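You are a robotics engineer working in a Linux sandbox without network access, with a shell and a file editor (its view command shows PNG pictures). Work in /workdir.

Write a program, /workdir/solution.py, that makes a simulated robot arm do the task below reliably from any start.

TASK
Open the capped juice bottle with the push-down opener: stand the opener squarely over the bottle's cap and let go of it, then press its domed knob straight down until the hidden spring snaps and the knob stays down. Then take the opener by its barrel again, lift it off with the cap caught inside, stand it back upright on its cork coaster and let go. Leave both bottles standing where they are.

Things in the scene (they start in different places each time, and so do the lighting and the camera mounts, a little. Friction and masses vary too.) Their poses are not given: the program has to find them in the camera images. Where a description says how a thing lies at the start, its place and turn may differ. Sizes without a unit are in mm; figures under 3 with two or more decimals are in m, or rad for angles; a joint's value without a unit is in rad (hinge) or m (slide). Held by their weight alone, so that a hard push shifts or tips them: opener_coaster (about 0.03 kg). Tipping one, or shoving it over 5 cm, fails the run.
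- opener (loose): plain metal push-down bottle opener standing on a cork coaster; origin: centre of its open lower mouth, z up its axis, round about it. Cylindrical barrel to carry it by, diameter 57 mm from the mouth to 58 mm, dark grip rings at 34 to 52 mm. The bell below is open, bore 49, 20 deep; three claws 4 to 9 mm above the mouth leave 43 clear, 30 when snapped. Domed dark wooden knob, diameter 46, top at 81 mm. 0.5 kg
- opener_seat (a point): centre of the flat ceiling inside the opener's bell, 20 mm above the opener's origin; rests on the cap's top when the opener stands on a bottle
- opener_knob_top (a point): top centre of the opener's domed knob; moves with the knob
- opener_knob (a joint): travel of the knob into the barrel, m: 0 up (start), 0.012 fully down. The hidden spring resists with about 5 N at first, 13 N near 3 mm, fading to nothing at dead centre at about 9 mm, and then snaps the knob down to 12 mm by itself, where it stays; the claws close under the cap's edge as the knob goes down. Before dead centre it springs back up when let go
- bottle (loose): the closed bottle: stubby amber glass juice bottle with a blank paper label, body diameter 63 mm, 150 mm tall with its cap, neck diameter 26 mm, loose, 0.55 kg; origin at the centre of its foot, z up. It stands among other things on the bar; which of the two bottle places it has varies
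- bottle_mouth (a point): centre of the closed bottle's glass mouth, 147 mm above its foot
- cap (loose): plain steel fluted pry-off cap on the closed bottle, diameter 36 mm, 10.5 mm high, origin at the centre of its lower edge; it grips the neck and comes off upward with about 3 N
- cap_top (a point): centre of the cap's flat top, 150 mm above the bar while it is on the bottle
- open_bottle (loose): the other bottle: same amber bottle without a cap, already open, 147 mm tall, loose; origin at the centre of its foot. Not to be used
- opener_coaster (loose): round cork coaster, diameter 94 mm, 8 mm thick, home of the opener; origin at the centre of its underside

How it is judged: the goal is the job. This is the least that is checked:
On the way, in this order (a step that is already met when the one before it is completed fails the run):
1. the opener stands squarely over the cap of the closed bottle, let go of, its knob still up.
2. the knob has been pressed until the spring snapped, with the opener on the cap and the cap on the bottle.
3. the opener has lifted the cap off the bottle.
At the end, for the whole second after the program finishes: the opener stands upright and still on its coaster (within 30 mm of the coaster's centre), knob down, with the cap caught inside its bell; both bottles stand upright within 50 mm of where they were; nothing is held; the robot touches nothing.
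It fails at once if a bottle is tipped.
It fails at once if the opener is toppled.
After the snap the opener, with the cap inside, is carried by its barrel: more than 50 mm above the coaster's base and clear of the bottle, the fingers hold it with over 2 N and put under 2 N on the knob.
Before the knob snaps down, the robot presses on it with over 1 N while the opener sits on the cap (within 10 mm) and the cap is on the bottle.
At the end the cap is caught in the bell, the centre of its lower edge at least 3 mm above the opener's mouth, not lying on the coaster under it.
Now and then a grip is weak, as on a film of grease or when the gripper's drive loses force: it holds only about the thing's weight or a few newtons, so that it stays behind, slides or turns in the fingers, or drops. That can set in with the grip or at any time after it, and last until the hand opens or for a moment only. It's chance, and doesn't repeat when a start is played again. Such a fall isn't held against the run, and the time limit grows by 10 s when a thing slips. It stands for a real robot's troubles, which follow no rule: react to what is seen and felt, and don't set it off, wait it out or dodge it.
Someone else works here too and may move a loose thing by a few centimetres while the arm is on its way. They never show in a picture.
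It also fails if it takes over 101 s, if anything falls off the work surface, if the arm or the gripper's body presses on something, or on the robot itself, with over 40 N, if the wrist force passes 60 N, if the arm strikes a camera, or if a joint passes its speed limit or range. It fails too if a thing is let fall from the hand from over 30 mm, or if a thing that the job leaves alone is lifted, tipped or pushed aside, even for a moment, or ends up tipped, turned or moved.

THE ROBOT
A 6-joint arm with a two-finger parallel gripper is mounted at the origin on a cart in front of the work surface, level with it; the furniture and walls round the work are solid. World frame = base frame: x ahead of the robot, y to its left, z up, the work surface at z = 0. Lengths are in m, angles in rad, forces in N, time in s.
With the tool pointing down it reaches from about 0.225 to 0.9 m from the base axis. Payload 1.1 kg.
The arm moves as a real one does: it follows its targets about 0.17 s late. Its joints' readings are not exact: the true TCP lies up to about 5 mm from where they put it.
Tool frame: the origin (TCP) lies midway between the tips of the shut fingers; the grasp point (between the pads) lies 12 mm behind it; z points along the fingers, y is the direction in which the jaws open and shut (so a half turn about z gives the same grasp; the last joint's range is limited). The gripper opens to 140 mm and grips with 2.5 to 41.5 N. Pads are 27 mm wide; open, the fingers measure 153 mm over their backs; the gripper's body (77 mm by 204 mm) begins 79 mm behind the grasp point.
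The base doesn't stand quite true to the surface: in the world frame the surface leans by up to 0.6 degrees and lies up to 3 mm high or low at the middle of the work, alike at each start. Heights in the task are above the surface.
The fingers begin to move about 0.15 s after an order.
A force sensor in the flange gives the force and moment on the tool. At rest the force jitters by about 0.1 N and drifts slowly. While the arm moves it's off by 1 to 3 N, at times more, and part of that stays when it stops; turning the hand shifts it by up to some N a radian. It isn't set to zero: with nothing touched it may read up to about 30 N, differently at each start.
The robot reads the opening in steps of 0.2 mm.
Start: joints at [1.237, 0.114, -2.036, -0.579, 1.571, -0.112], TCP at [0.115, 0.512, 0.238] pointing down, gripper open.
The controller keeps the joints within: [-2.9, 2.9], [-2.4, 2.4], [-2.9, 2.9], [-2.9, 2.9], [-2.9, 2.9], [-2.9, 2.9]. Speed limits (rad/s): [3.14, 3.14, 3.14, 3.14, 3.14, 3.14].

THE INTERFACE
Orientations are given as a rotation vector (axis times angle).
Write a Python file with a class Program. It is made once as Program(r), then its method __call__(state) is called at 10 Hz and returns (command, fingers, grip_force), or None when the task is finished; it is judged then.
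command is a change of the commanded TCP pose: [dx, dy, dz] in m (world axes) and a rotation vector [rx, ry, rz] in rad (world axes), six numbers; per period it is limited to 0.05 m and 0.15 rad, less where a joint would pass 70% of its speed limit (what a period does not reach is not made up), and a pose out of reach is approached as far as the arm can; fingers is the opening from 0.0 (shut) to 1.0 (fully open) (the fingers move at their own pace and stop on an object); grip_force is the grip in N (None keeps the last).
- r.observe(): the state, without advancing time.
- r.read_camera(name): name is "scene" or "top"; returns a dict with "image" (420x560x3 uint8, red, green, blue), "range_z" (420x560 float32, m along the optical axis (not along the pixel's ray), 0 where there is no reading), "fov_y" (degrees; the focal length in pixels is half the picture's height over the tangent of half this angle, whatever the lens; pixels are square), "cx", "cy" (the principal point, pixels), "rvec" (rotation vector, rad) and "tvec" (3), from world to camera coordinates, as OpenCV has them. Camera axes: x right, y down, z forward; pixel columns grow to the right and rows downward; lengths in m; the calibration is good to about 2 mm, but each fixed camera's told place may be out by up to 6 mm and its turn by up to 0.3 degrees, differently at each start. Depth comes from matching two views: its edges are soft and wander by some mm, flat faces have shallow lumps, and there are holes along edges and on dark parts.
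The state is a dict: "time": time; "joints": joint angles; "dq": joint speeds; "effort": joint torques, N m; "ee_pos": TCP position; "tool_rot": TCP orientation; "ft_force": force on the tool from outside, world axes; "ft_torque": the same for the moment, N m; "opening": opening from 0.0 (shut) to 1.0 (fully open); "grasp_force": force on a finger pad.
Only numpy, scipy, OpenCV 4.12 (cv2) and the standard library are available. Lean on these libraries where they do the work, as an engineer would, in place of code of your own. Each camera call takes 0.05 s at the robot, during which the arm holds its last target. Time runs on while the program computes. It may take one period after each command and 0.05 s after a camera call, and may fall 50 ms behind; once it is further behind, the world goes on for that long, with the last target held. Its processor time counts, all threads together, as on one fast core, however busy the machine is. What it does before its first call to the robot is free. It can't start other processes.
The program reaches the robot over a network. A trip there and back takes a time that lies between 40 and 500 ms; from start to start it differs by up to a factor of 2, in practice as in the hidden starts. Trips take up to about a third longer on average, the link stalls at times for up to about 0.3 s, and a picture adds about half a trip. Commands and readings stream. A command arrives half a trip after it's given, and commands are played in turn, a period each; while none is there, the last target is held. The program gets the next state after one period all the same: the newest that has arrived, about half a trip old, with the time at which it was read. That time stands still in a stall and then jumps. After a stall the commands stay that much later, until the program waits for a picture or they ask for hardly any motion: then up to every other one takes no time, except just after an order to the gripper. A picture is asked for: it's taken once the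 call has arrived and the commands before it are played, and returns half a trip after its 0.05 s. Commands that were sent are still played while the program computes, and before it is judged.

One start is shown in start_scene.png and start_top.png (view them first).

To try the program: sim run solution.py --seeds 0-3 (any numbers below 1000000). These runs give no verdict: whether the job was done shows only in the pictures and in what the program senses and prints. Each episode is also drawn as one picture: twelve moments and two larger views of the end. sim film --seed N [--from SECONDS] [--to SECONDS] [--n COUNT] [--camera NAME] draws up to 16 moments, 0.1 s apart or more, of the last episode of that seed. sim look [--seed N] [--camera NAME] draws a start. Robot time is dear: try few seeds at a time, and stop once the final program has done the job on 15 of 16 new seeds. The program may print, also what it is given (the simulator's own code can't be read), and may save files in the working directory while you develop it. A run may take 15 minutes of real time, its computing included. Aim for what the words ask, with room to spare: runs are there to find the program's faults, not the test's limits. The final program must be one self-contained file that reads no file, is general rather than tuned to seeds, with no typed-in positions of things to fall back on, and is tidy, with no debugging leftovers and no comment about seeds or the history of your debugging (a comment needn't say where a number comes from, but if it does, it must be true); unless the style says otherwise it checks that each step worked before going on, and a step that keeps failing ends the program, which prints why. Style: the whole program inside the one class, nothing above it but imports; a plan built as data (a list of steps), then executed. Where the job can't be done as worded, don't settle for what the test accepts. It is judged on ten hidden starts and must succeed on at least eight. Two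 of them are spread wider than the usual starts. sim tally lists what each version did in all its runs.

View /workdir/start_scene.png

View /workdir/start_top.png

```bash
cd /workdir; ls -la; sim --help; sim run --help; sim film --help; sim look --help; python3 -V; nproc
```

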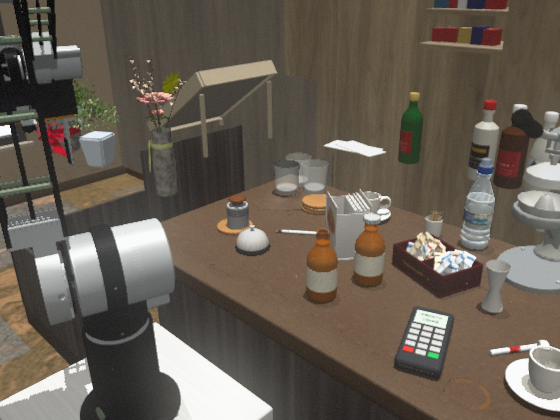

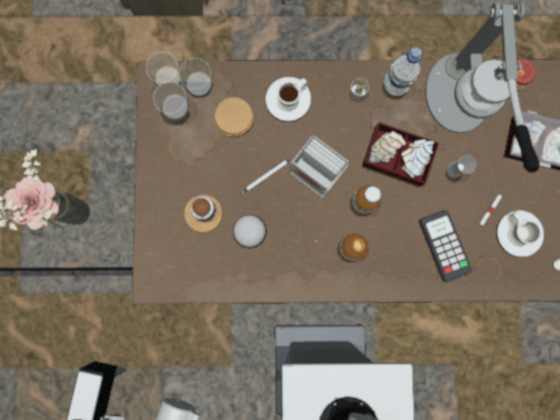

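```text
total 696
drwxr-xr-x  3 agent agent   4096 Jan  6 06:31 .
drwxr-xr-x 23 root  root    4096 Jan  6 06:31 ..
drwxr-xr-x  2 agent agent   4096 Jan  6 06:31 pics
-rw-r--r--  1 agent agent 381858 Jan  1  1970 start_scene.png
-rw-r--r--  1 agent agent 313287 Jan  1  1970 start_top.png
usage: sim [-h] {run,look,film,tally} ...

positional arguments:
  {run,look,film,tally}

options:
  -h, --help            show this help message and exit
usage: sim run [-h] [--seeds SEEDS] [--film] program

positional arguments:
  program

options:
  -h, --help     show this help message and exit
  --seeds SEEDS
  --film
usage: sim film [-h] [--seed SEED] [--from START] [--to STOP] [--n N]
                [--camera CAMERA]

options:
  -h, --help       show this help message and exit
  --seed SEED
  --from START
  --to STOP
  --n N
  --camera CAMERA
usage: sim look [-h] [--seed SEED] [--camera CAMERA]

options:
  -h, --help       show this help message and exit
  --seed SEED
  --camera CAMERA
Python 3.13.15
4
```

```bash
cd /workdir; mkdir -p data; cat > grab.py <<'E'
import numpy as np, pickle, time, os
class Program:
    def __init__(s, r):
        s.r=r
    def __call__(s, st):
        d={'st':st}
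        for k in range(2):
          for n in ('scene','top'):
            t=s.r.observe()['time']
            d[n+str(k)]=s.r.read_camera(n)
            print(n,t,s.r.observe()['time'])
        print(st)
        print({k:v for k,v in d['top0'].items() if k not in('image','range_z')})
        print({k:v for k,v in d['scene0'].items() if k not in('image','range_z')})
        pickle.dump(d,open('data/g%d.pkl'%len(os.listdir('data')),'wb'))
        return None
E
time sim run grab.py --seeds 0-7; ls data pics
```

```text
seed 0: ran (2.23 s)
  peaks (forces smoothed over 0.04 s; joint_speed as a share of its limit): {'wrist_N': 0.01, 'joint_speed': 0.0}
  printed:
    scene 0.0 0.1667
    top 0.1667 0.4083
    scene 0.4083 0.6333
    top 0.6333 0.875
    {'time': 0.0, 'joints': array([ 1.23698729,  0.11381031, -2.03571578, -0.57775416,  1.57079801,
           -0.11202414]), 'dq': array([ 9.46751756e-04, -5.54705834e-04, -1.88150123e-03,  3.10239431e-04,
           -1.81758080e-03,  1.56469775e-05]), 'effort': array([ 1.00223825e-01, -1.45666553e+01,  1.11384290e+01, -2.19126530e+00,
           -6.60222267e-03,  2.01824704e-02]), 'ee_pos': array([0.11541896, 0.51192231, 0.23831543]), 'tool_rot': array([ 2.45322785e+00,  1.96163606e+00, -1.29755532e-03]), 'ft_force': array([  8.09790367,  15.61601073, -26.16012401]), 'ft_torque': array([ 0.42015893, -0.5036344 , -0.16973932]), 'grasp_force': 0.0, 'opening': 1.000658837009453}
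    {'fov_y': 40.971621052978925, 'cx': 278.6276982720232, 'cy': 211.32771064854379, 'rvec': array([ 2.1644437 , -2.15852637,  0.12853264]), 'tvec': array([0.17983985, 0.52433343, 1.36564587])}
    {'fov_y': 43.68063215881993, 'cx': 275.2661557079018, 'cy': 204.8217854583519, 'rvec': array([ 1.86990215, -0.78934596,  0.47214092]), 'tvec': array([-0.23841924,  0.29424947,  0.82302078])}
seed 1: ran (2.13 s)
  peaks (forces smoothed over 0.04 s; joint_speed as a share of its limit): {'wrist_N': 0.01, 'joint_speed': 0.0}
  printed:
    scene 0.0 0.15
    top 0.15 0.3667
    scene 0.3667 0.575
    top 0.575 0.7833
    {'time': 0.0, 'joints': array([ 1.23699853,  0.11382061, -2.03573146, -0.57776535,  1.57080118,
           -0.1119944 ]), 'dq': array([-0.00036893,  0.00037275, -0.00160089,  0.00102289,  0.00184354,
            0.00167573]), 'effort': array([  0.1111054 , -14.63245611,  11.16326452,  -2.18381328,
             0.04884788,   0.04683936]), 'ee_pos': array([0.11541107, 0.51191971, 0.23830437]), 'tool_rot': array([ 2.45324191e+00,  1.96161011e+00, -1.31984984e-03]), 'ft_force': array([  2.33980463, -14.8502376 ,  -6.7447445 ]), 'ft_torque': array([-0.16850673,  0.04696305, -0.14995514]), 'grasp_force': 0.0, 'opening': 1.000658837009453}
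    {'fov_y': 40.971621052978925, 'cx': 278.6276982720232, 'cy': 211.32771064854379, 'rvec': array([ 2.15550533, -2.19699505,  0.10694835]), 'tvec': array([0.17287107, 0.48627549, 1.37450398])}
    {'fov_y': 43.68063215881993, 'cx': 275.2661557079018, 'cy': 204.8217854583519, 'rvec': array([ 1.88074195, -0.76958424,  0.49517421]), 'tvec': array([-0.25001545,  0.30116193,  0.80006843])}
seed 2: ran (2.33 s)
  peaks (forces smoothed over 0.04 s; joint_speed as a share of its limit): {'wrist_N': 0.01, 'joint_speed': 0.0}
  printed:
    scene 0.0 0.25
    top 0.25 0.5
    scene 0.5 0.7417
    top 0.7417 0.975
    {'time': 0.0, 'joints': array([ 1.23701367,  0.113821  , -2.03572423, -0.57775521,  1.57078895,
           -0.11198538]), 'dq': array([-0.00060618, -0.00081512,  0.00123367,  0.00178853,  0.00092165,
           -0.00138333]), 'effort': array([ 1.00404089e-01, -1.46766882e+01,  1.11364680e+01, -2.19226564e+00,
           -2.04902518e-03, -3.60352207e-02]), 'ee_pos': array([0.11540629, 0.5119213 , 0.23830603]), 'tool_rot': array([ 2.45322645e+00,  1.96161005e+00, -1.31396853e-03]), 'ft_force': array([ -0.60499586,  -5.68925341, -22.44007502]), 'ft_torque': array([ 0.14965284,  0.32433512, -0.08510365]), 'grasp_force': 0.0, 'opening': 1.000658837009453}
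    {'fov_y': 40.971621052978925, 'cx': 278.6276982720232, 'cy': 211.32771064854379, 'rvec': array([ 2.12812421, -2.19217904,  0.11798937]), 'tvec': array([0.18422544, 0.50272421, 1.39242161])}
    {'fov_y': 43.68063215881993, 'cx': 275.2661557079018, 'cy': 204.8217854583519, 'rvec': array([ 1.89121281, -0.76470146,  0.49698925]), 'tvec': array([-0.24975005,  0.28693041,  0.83026382])}
seed 3: ran (2.38 s)
  peaks (forces smoothed over 0.04 s; joint_speed as a share of its limit): {'wrist_N': 0.01, 'joint_speed': 0.0}
  printed:
    scene 0.0 0.2
    top 0.2 0.4833
    scene 0.4833 0.7417
    top 0.7417 1.0
    {'time': 0.0, 'joints': array([ 1.23700276,  0.11381897, -2.03573546, -0.57775649,  1.57081631,
           -0.11200032]), 'dq': array([-0.00091951,  0.00098797,  0.000232  ,  0.00216726, -0.00060703,
           -0.00093654]), 'effort': array([ 5.84056223e-02, -1.47510024e+01,  1.11251632e+01, -2.13596932e+00,
            2.16300843e-02, -7.08532582e-03]), 'ee_pos': array([0.11540432, 0.51191774, 0.23830198]), 'tool_rot': array([ 2.45323727e+00,  1.96162680e+00, -1.34744276e-03]), 'ft_force': array([ 7.35960653, -0.03943102,  0.66807695]), 'ft_torque': array([-0.00179082, -0.09580902, -0.05013593]), 'grasp_force': 0.0, 'opening': 1.000658837009453}
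    {'fov_y': 40.971621052978925, 'cx': 278.6276982720232, 'cy': 211.32771064854379, 'rvec': array([ 2.15440504, -2.18186107,  0.1050054 ]), 'tvec': array([0.17484314, 0.50141856, 1.39274991])}
    {'fov_y': 43.68063215881993, 'cx': 275.2661557079018, 'cy': 204.8217854583519, 'rvec': array([ 1.90043175, -0.72513925,  0.50378487]), 'tvec': array([-0.24565642,  0.29532779,  0.81996185])}
seed 4: ran (2.17 s)
  peaks (forces smoothed over 0.04 s; joint_speed as a share of its limit): {'wrist_N': 0.01, 'joint_speed': 0.0}
  printed:
    scene 0.0 0.1667
    top 0.1667 0.375
    scene 0.375 0.6
    top 0.6 0.8083
    {'time': 0.0, 'joints': array([ 1.23700118,  0.11382108, -2.0357274 , -0.57774747,  1.57080353,
           -0.11200109]), 'dq': array([-0.00021259,  0.0004879 , -0.00051737,  0.00025282, -0.00110931,
            0.00046822]), 'effort': array([  0.09165299, -14.71562195,  11.12493849,  -2.1723664 ,
            -0.04692507,  -0.0273486 ]), 'ee_pos': array([0.11540842, 0.51191794, 0.23830329]), 'tool_rot': array([ 2.45322834e+00,  1.96161804e+00, -1.34080949e-03]), 'ft_force': array([-18.3052451 ,  -1.52206352,  -5.54220652]), 'ft_torque': array([ 0.01469816,  0.5788151 , -0.194698  ]), 'grasp_force': 0.0, 'opening': 1.000658837009453}
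    {'fov_y': 40.971621052978925, 'cx': 278.6276982720232, 'cy': 211.32771064854379, 'rvec': array([ 2.12728131, -2.19769859,  0.13644033]), 'tvec': array([0.17585443, 0.52218907, 1.35772071])}
    {'fov_y': 43.68063215881993, 'cx': 275.2661557079018, 'cy': 204.8217854583519, 'rvec': array([ 1.90900285, -0.77747014,  0.49462365]), 'tvec': array([-0.24916729,  0.29626364,  0.8172766 ])}
seed 5: ran (2.77 s)
  peaks (forces smoothed over 0.04 s; joint_speed as a share of its limit): {'wrist_N': 0.01, 'joint_speed': 0.0}
  printed:
    scene 0.0 0.4417
    top 0.4417 0.7417
    scene 0.7417 1.0417
    top 1.0417 1.3833
    {'time': 0.0, 'joints': array([ 1.23700361,  0.11380916, -2.03573032, -0.57777363,  1.57080566,
           -0.11201522]), 'dq': array([ 5.12338212e-04,  2.04530569e-03, -9.03768793e-04, -5.96040888e-04,
            3.55197325e-04, -1.42671771e-05]), 'effort': array([  0.09661645, -14.80759026,  11.07467811,  -2.1492383 ,
            -0.06039296,   0.02347231]), 'ee_pos': array([0.11540831, 0.51192301, 0.23831215]), 'tool_rot': array([ 2.45322818e+00,  1.96165120e+00, -1.29589870e-03]), 'ft_force': array([  3.59501753, -18.37539701,  -3.58515542]), 'ft_torque': array([-1.0743654 , -0.35828536,  0.75076391]), 'grasp_force': 0.0, 'opening': 1.000658837009453}
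    {'fov_y': 40.971621052978925, 'cx': 278.6276982720232, 'cy': 211.32771064854379, 'rvec': array([ 2.13642938, -2.17899336,  0.13800276]), 'tvec': array([0.17551673, 0.51038829, 1.38670876])}
    {'fov_y': 43.68063215881993, 'cx': 275.2661557079018, 'cy': 204.8217854583519, 'rvec': array([ 1.85656471, -0.78146182,  0.50031196]), 'tvec': array([-0.23964376,  0.31744147,  0.79173037])}
seed 6: ran (2.82 s)
  peaks (forces smoothed over 0.04 s; joint_speed as a share of its limit): {'wrist_N': 0.01, 'joint_speed': 0.0}
  printed:
    scene 0.0 0.25
    top 0.25 0.5833
    scene 0.5833 0.925
    top 0.925 1.425
    {'time': 0.0, 'joints': array([ 1.23698628,  0.11380732, -2.03573073, -0.57776131,  1.57078521,
           -0.11198732]), 'dq': array([-0.00103317,  0.00167771,  0.00016395,  0.0001026 , -0.0008407 ,
            0.00061016]), 'effort': array([  0.07604939, -14.72091818,  11.13314794,  -2.12534201,
             0.04597449,   0.0225489 ]), 'ee_pos': array([0.11542069, 0.51191658, 0.23831103]), 'tool_rot': array([ 2.45325448e+00,  1.96158130e+00, -1.29321346e-03]), 'ft_force': array([-8.17293986, 20.76455648,  2.31575836]), 'ft_torque': array([0.54739603, 0.18148377, 0.24874908]), 'grasp_force': 0.0, 'opening': 1.000658837009453}
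    {'fov_y': 40.971621052978925, 'cx': 278.6276982720232, 'cy': 211.32771064854379, 'rvec': array([ 2.18792971, -2.13672465,  0.11612538]), 'tvec': array([0.14717028, 0.50529273, 1.39255403])}
    {'fov_y': 43.68063215881993, 'cx': 275.2661557079018, 'cy': 204.8217854583519, 'rvec': array([ 1.88029717, -0.7867179 ,  0.48234791]), 'tvec': array([-0.23885251,  0.32275594,  0.80495655])}
seed 7: ran (2.5 s)
  peaks (forces smoothed over 0.04 s; joint_speed as a share of its limit): {'wrist_N': 0.01, 'joint_speed': 0.0}
  printed:
    scene 0.0 0.2083
    top 0.2083 0.5167
    scene 0.5167 0.825
    top 0.825 1.1083
    {'time': 0.0, 'joints': array([ 1.2369904 ,  0.11382147, -2.03573313, -0.57777795,  1.57080362,
           -0.11201158]), 'dq': array([-0.00076333,  0.00010924,  0.00012432,  0.00127342,  0.00134642,
           -0.00108412]), 'effort': array([  0.09035003, -14.66434298,  11.09247596,  -2.07748716,
            -0.04049846,  -0.06967321]), 'ee_pos': array([0.11541542, 0.51192103, 0.23830507]), 'tool_rot': array([ 2.45323886e+00,  1.96162585e+00, -1.30852116e-03]), 'ft_force': array([  4.36072902, -14.58633937,   1.62133215]), 'ft_torque': array([-0.30960888, -0.09245484,  0.0370905 ]), 'grasp_force': 0.0, 'opening': 1.000658837009453}
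    {'fov_y': 40.971621052978925, 'cx': 278.6276982720232, 'cy': 211.32771064854379, 'rvec': array([ 2.16641997, -2.19826195,  0.13773034]), 'tvec': array([0.15099781, 0.49798316, 1.37102551])}
    {'fov_y': 43.68063215881993, 'cx': 275.2661557079018, 'cy': 204.8217854583519, 'rvec': array([ 1.84711075, -0.79149357,  0.50787197]), 'tvec': array([-0.24630596,  0.3078251 ,  0.81289766])}
8 run
data:
g0.pkl
g1.pkl
g2.pkl
g3.pkl
g4.pkl
g5.pkl
g6.pkl
g7.pkl

pics:

real	0m14.188s
user	0m0.020s
sys	0m0.012s
```

```bash
cd /workdir; cat > v.py <<'E'
import pickle,cv2,numpy as np
D=[pickle.load(open(f'data/g{i}.pkl','rb')) for i in range(8)]
for n in('top','scene'):
    ims=[d[n+'0']['image'][...,::-1] for d in D]
    cv2.imwrite(f'pics/{n}_all.png',np.vstack([np.hstack(ims[i:i+3]+[ims[0]*0]*(3-len(ims[i:i+3]))) for i in(0,3,6)]))
for d in D:
  for n in('top0','scene0'):
    R=cv2.Rodrigues(d[n]['rvec'])[0];print(n,-R.T@d[n]['tvec'],end=' ')
  print()
E
python3 v.py; python3 -c "import matplotlib"
```

View /workdir/pics/top_all.png

View /workdir/pics/scene_all.png

```text
top0 [0.35999887 0.17222151 1.4129225 ] scene0 [-0.24471229 -0.60612124  0.60501955] 
top0 [0.34614003 0.1646861  1.4417261 ] scene0 [-0.26557498 -0.62480826  0.610841  ] 
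top0 [0.3602023  0.18291042 1.41741125] scene0 [-0.26087111 -0.62450506  0.60227019] 
top0 [0.36141324 0.16426188 1.43671205] scene0 [-0.25604144 -0.61313374  0.61515267] 
top0 [0.36220435 0.17042952 1.40952954] scene0 [-0.24960536 -0.60232841  0.62665395] 
top0 [0.34426358 0.15187878 1.44034787] scene0 [-0.24325999 -0.59664195  0.62771006] 
top0 [0.36133369 0.18114836 1.40965306] scene0 [-0.27478755 -0.61783551  0.59916326] 
top0 [0.33648766 0.17060278 1.4394215 ] scene0 [-0.2539742  -0.59684577  0.60357886] 
Traceback (most recent call last):
  File "<string>", line 1, in <module>
    import matplotlib
ModuleNotFoundError: No module named 'matplotlib'
```

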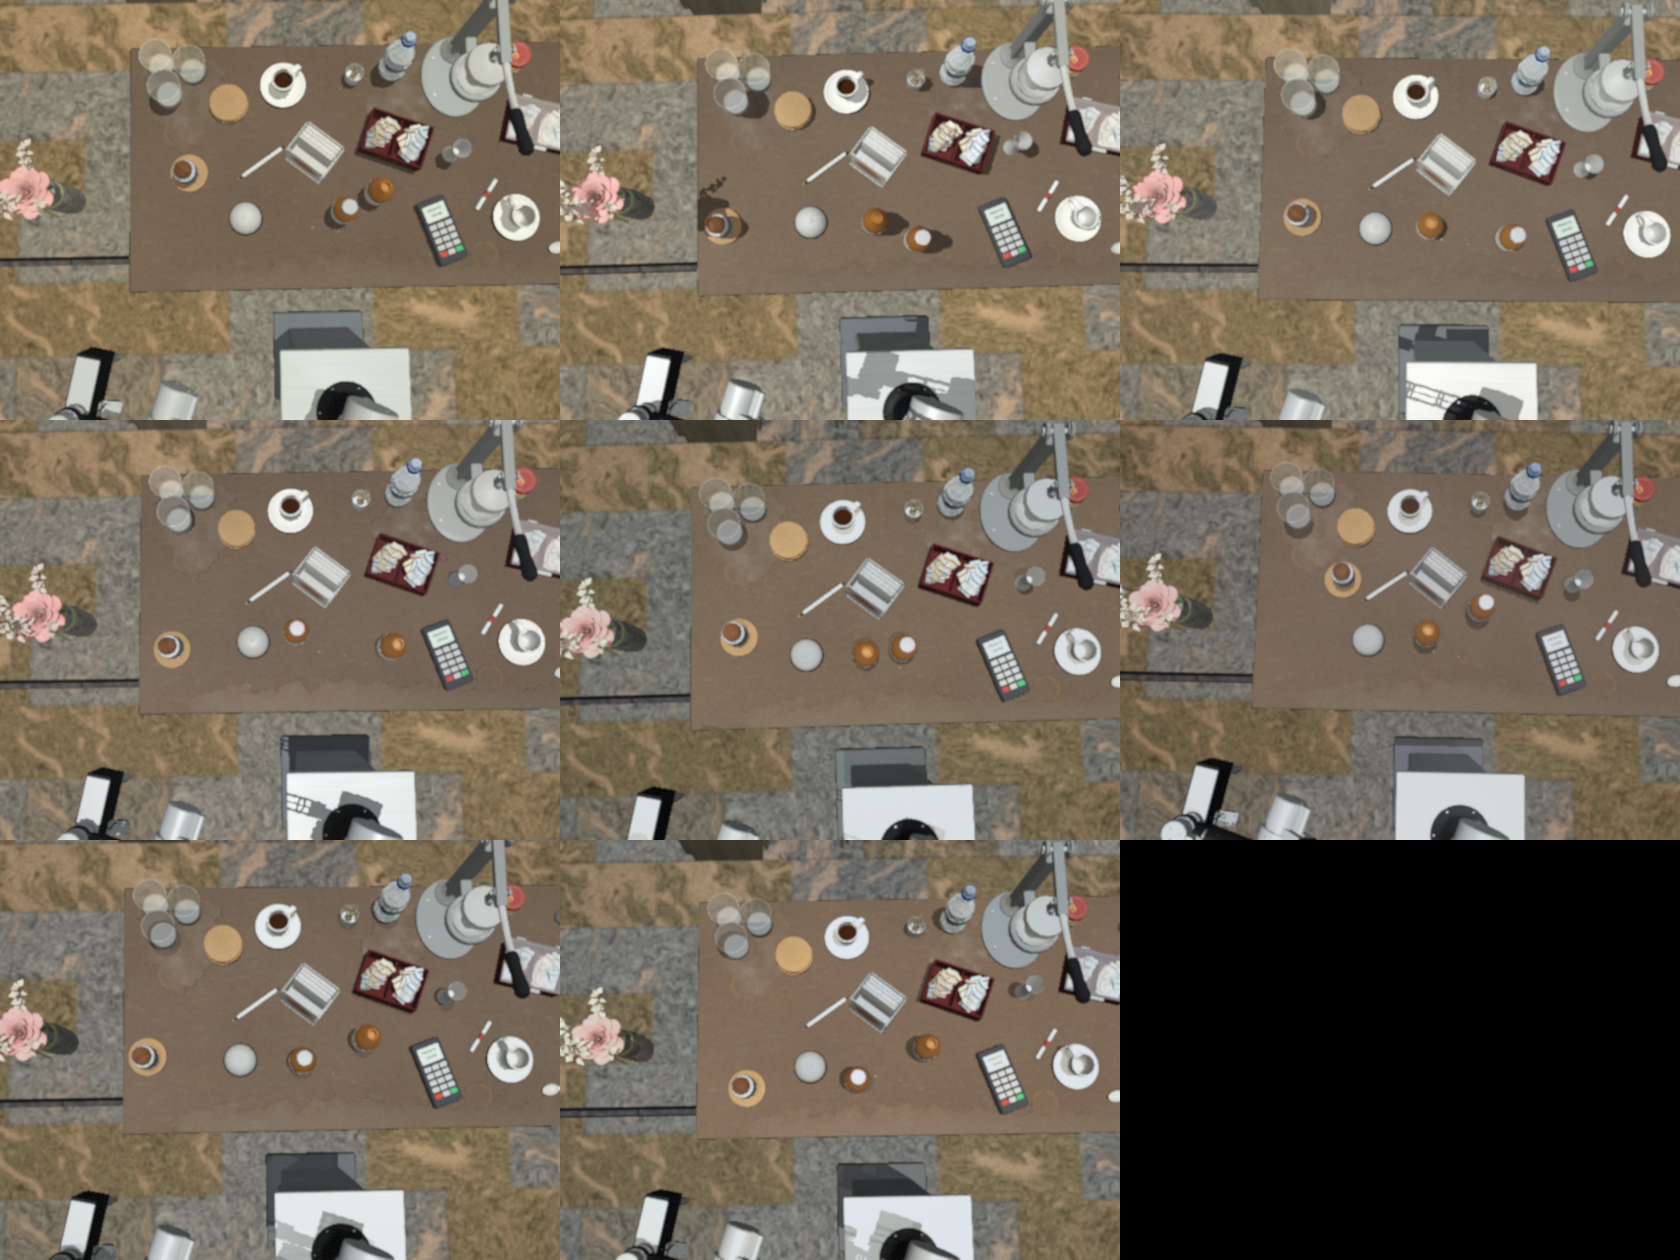

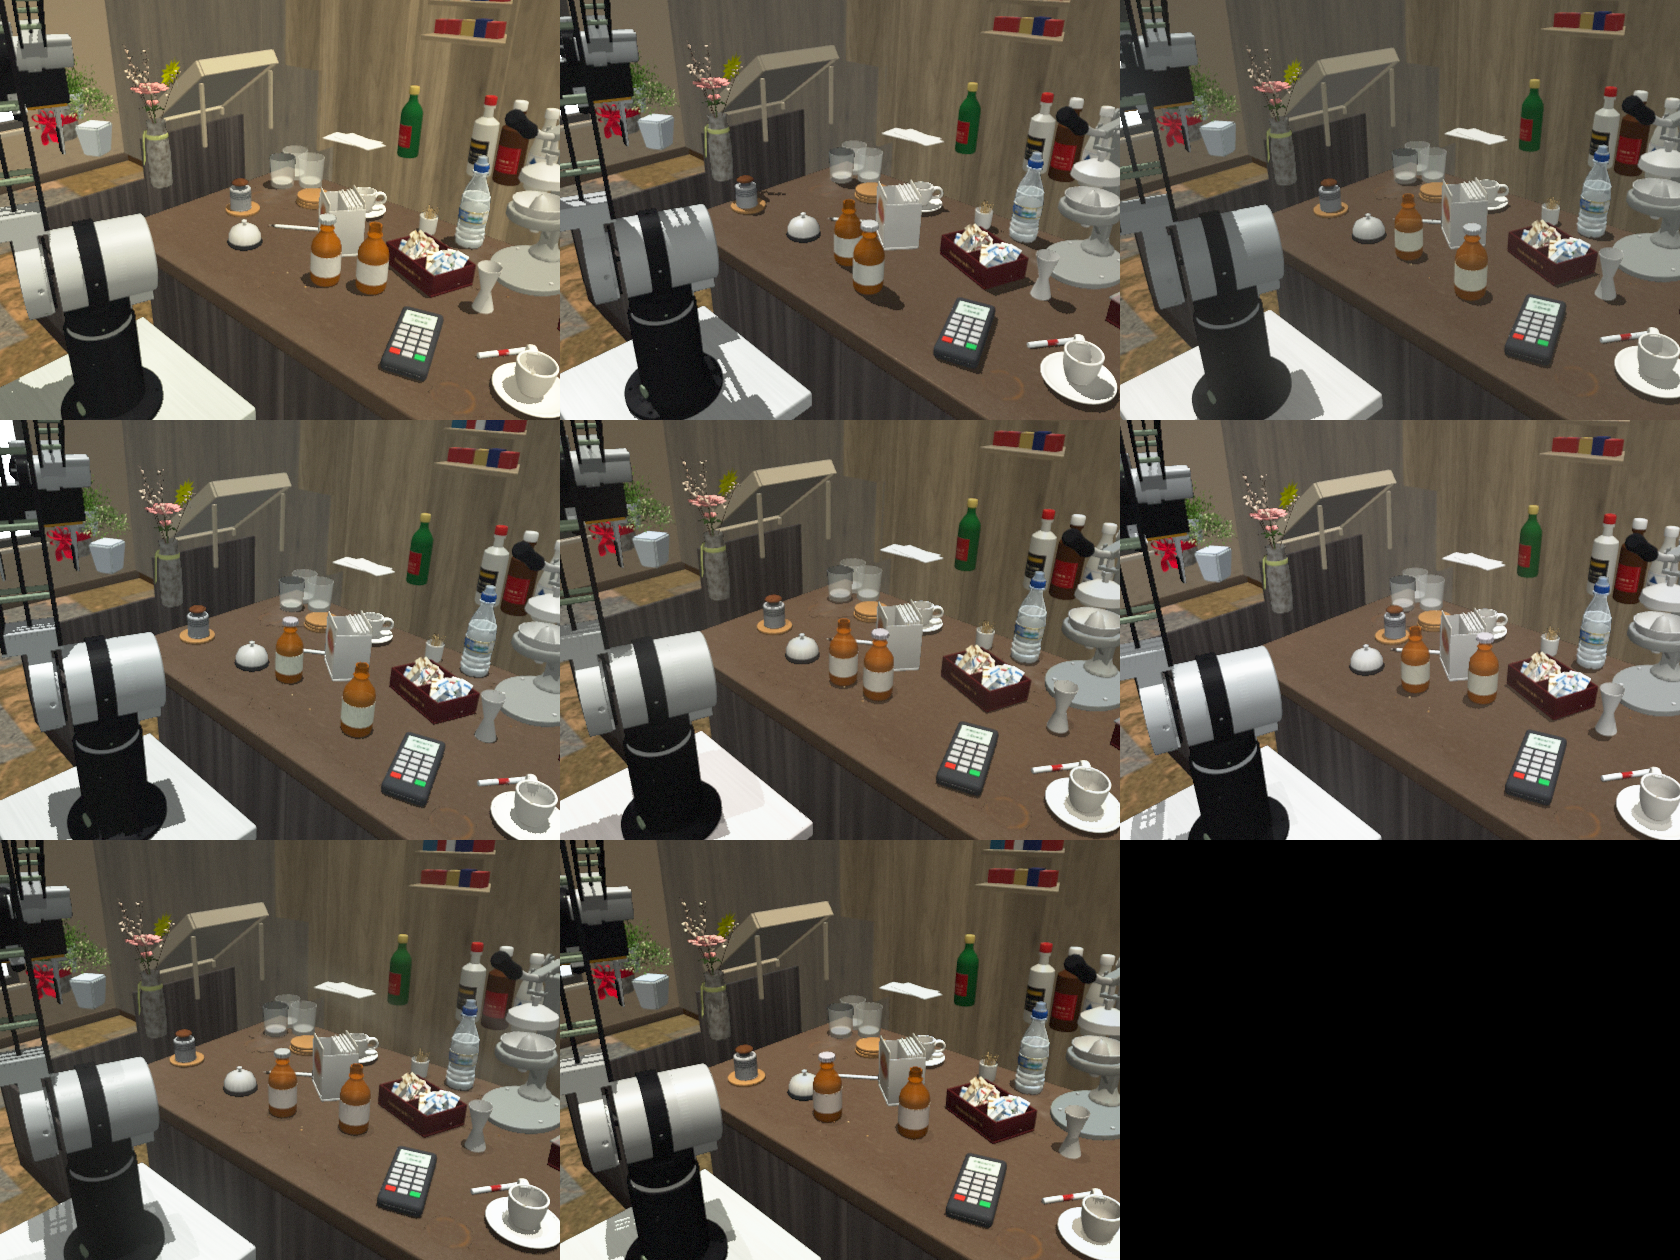

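```bash
cd /workdir; cat > u.py <<'E'
import pickle,cv2,numpy as np
def cloud(c):
    z=c['range_z'];h,w=z.shape;f=h/2/np.tan(np.radians(c['fov_y'])/2)
    u,v=np.meshgrid(np.arange(w),np.arange(h))
    P=np.stack([(u-c['cx'])/f*z,(v-c['cy'])/f*z,z],-1)
    R=cv2.Rodrigues(c['rvec'])[0]
    W=(P-c['tvec'])@R; W[z==0]=np.nan
    return W
def proj(c,p):
    f=210/np.tan(np.radians(c['fov_y'])/2)
    q=np.asarray(p)@cv2.Rodrigues(c['rvec'])[0].T+c['tvec']
    return q[...,:2]/q[...,2:]*f+[c['cx'],c['cy']]
def hm(c,lo=-.02,hi=.2):
    Z=cloud(c)[...,2]
    im=cv2.applyColorMap((np.clip((np.nan_to_num(Z)-lo)/(hi-lo),0,1)*255).astype('u1'),cv2.COLORMAP_TURBO);im[np.isnan(Z)]=0
    return im
def up(im,k): return cv2.resize(im,None,fx=k,fy=k,interpolation=cv2.INTER_NEAREST)
E
cat > v.py <<'E'
from u import *
d=pickle.load(open('data/g0.pkl','rb'))
a=d['top0'];b=d['scene0']
s=np.s_[130:250,150:420]
s2=np.s_[170:300,180:450]
cv2.imwrite('pics/z.png',np.vstack([up(a['image'][s][...,::-1],5),up(hm(a)[s],5)]))
cv2.imwrite('pics/z2.png',np.vstack([up(b['image'][s2][...,::-1],5),up(hm(b)[s2],5)]))
cv2.imwrite('pics/z3.png',np.hstack([hm(a,-.015,.015),hm(b,-.015,.015)]))
for n in('top','scene'):
  a,b=d[n+'0'],d[n+'1'];m=(a['range_z']>0)&(b['range_z']>0)
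  print(np.median(abs(a['range_z']-b['range_z'])[m]),np.std(a['image'].astype(float)-b['image']))
E
python3 v.py
```

View /workdir/pics/z.png

View /workdir/pics/z2.png

View /workdir/pics/z3.png

```text
0.0049283504 1.1727016529481618
0.003689289 2.820654428464055
```

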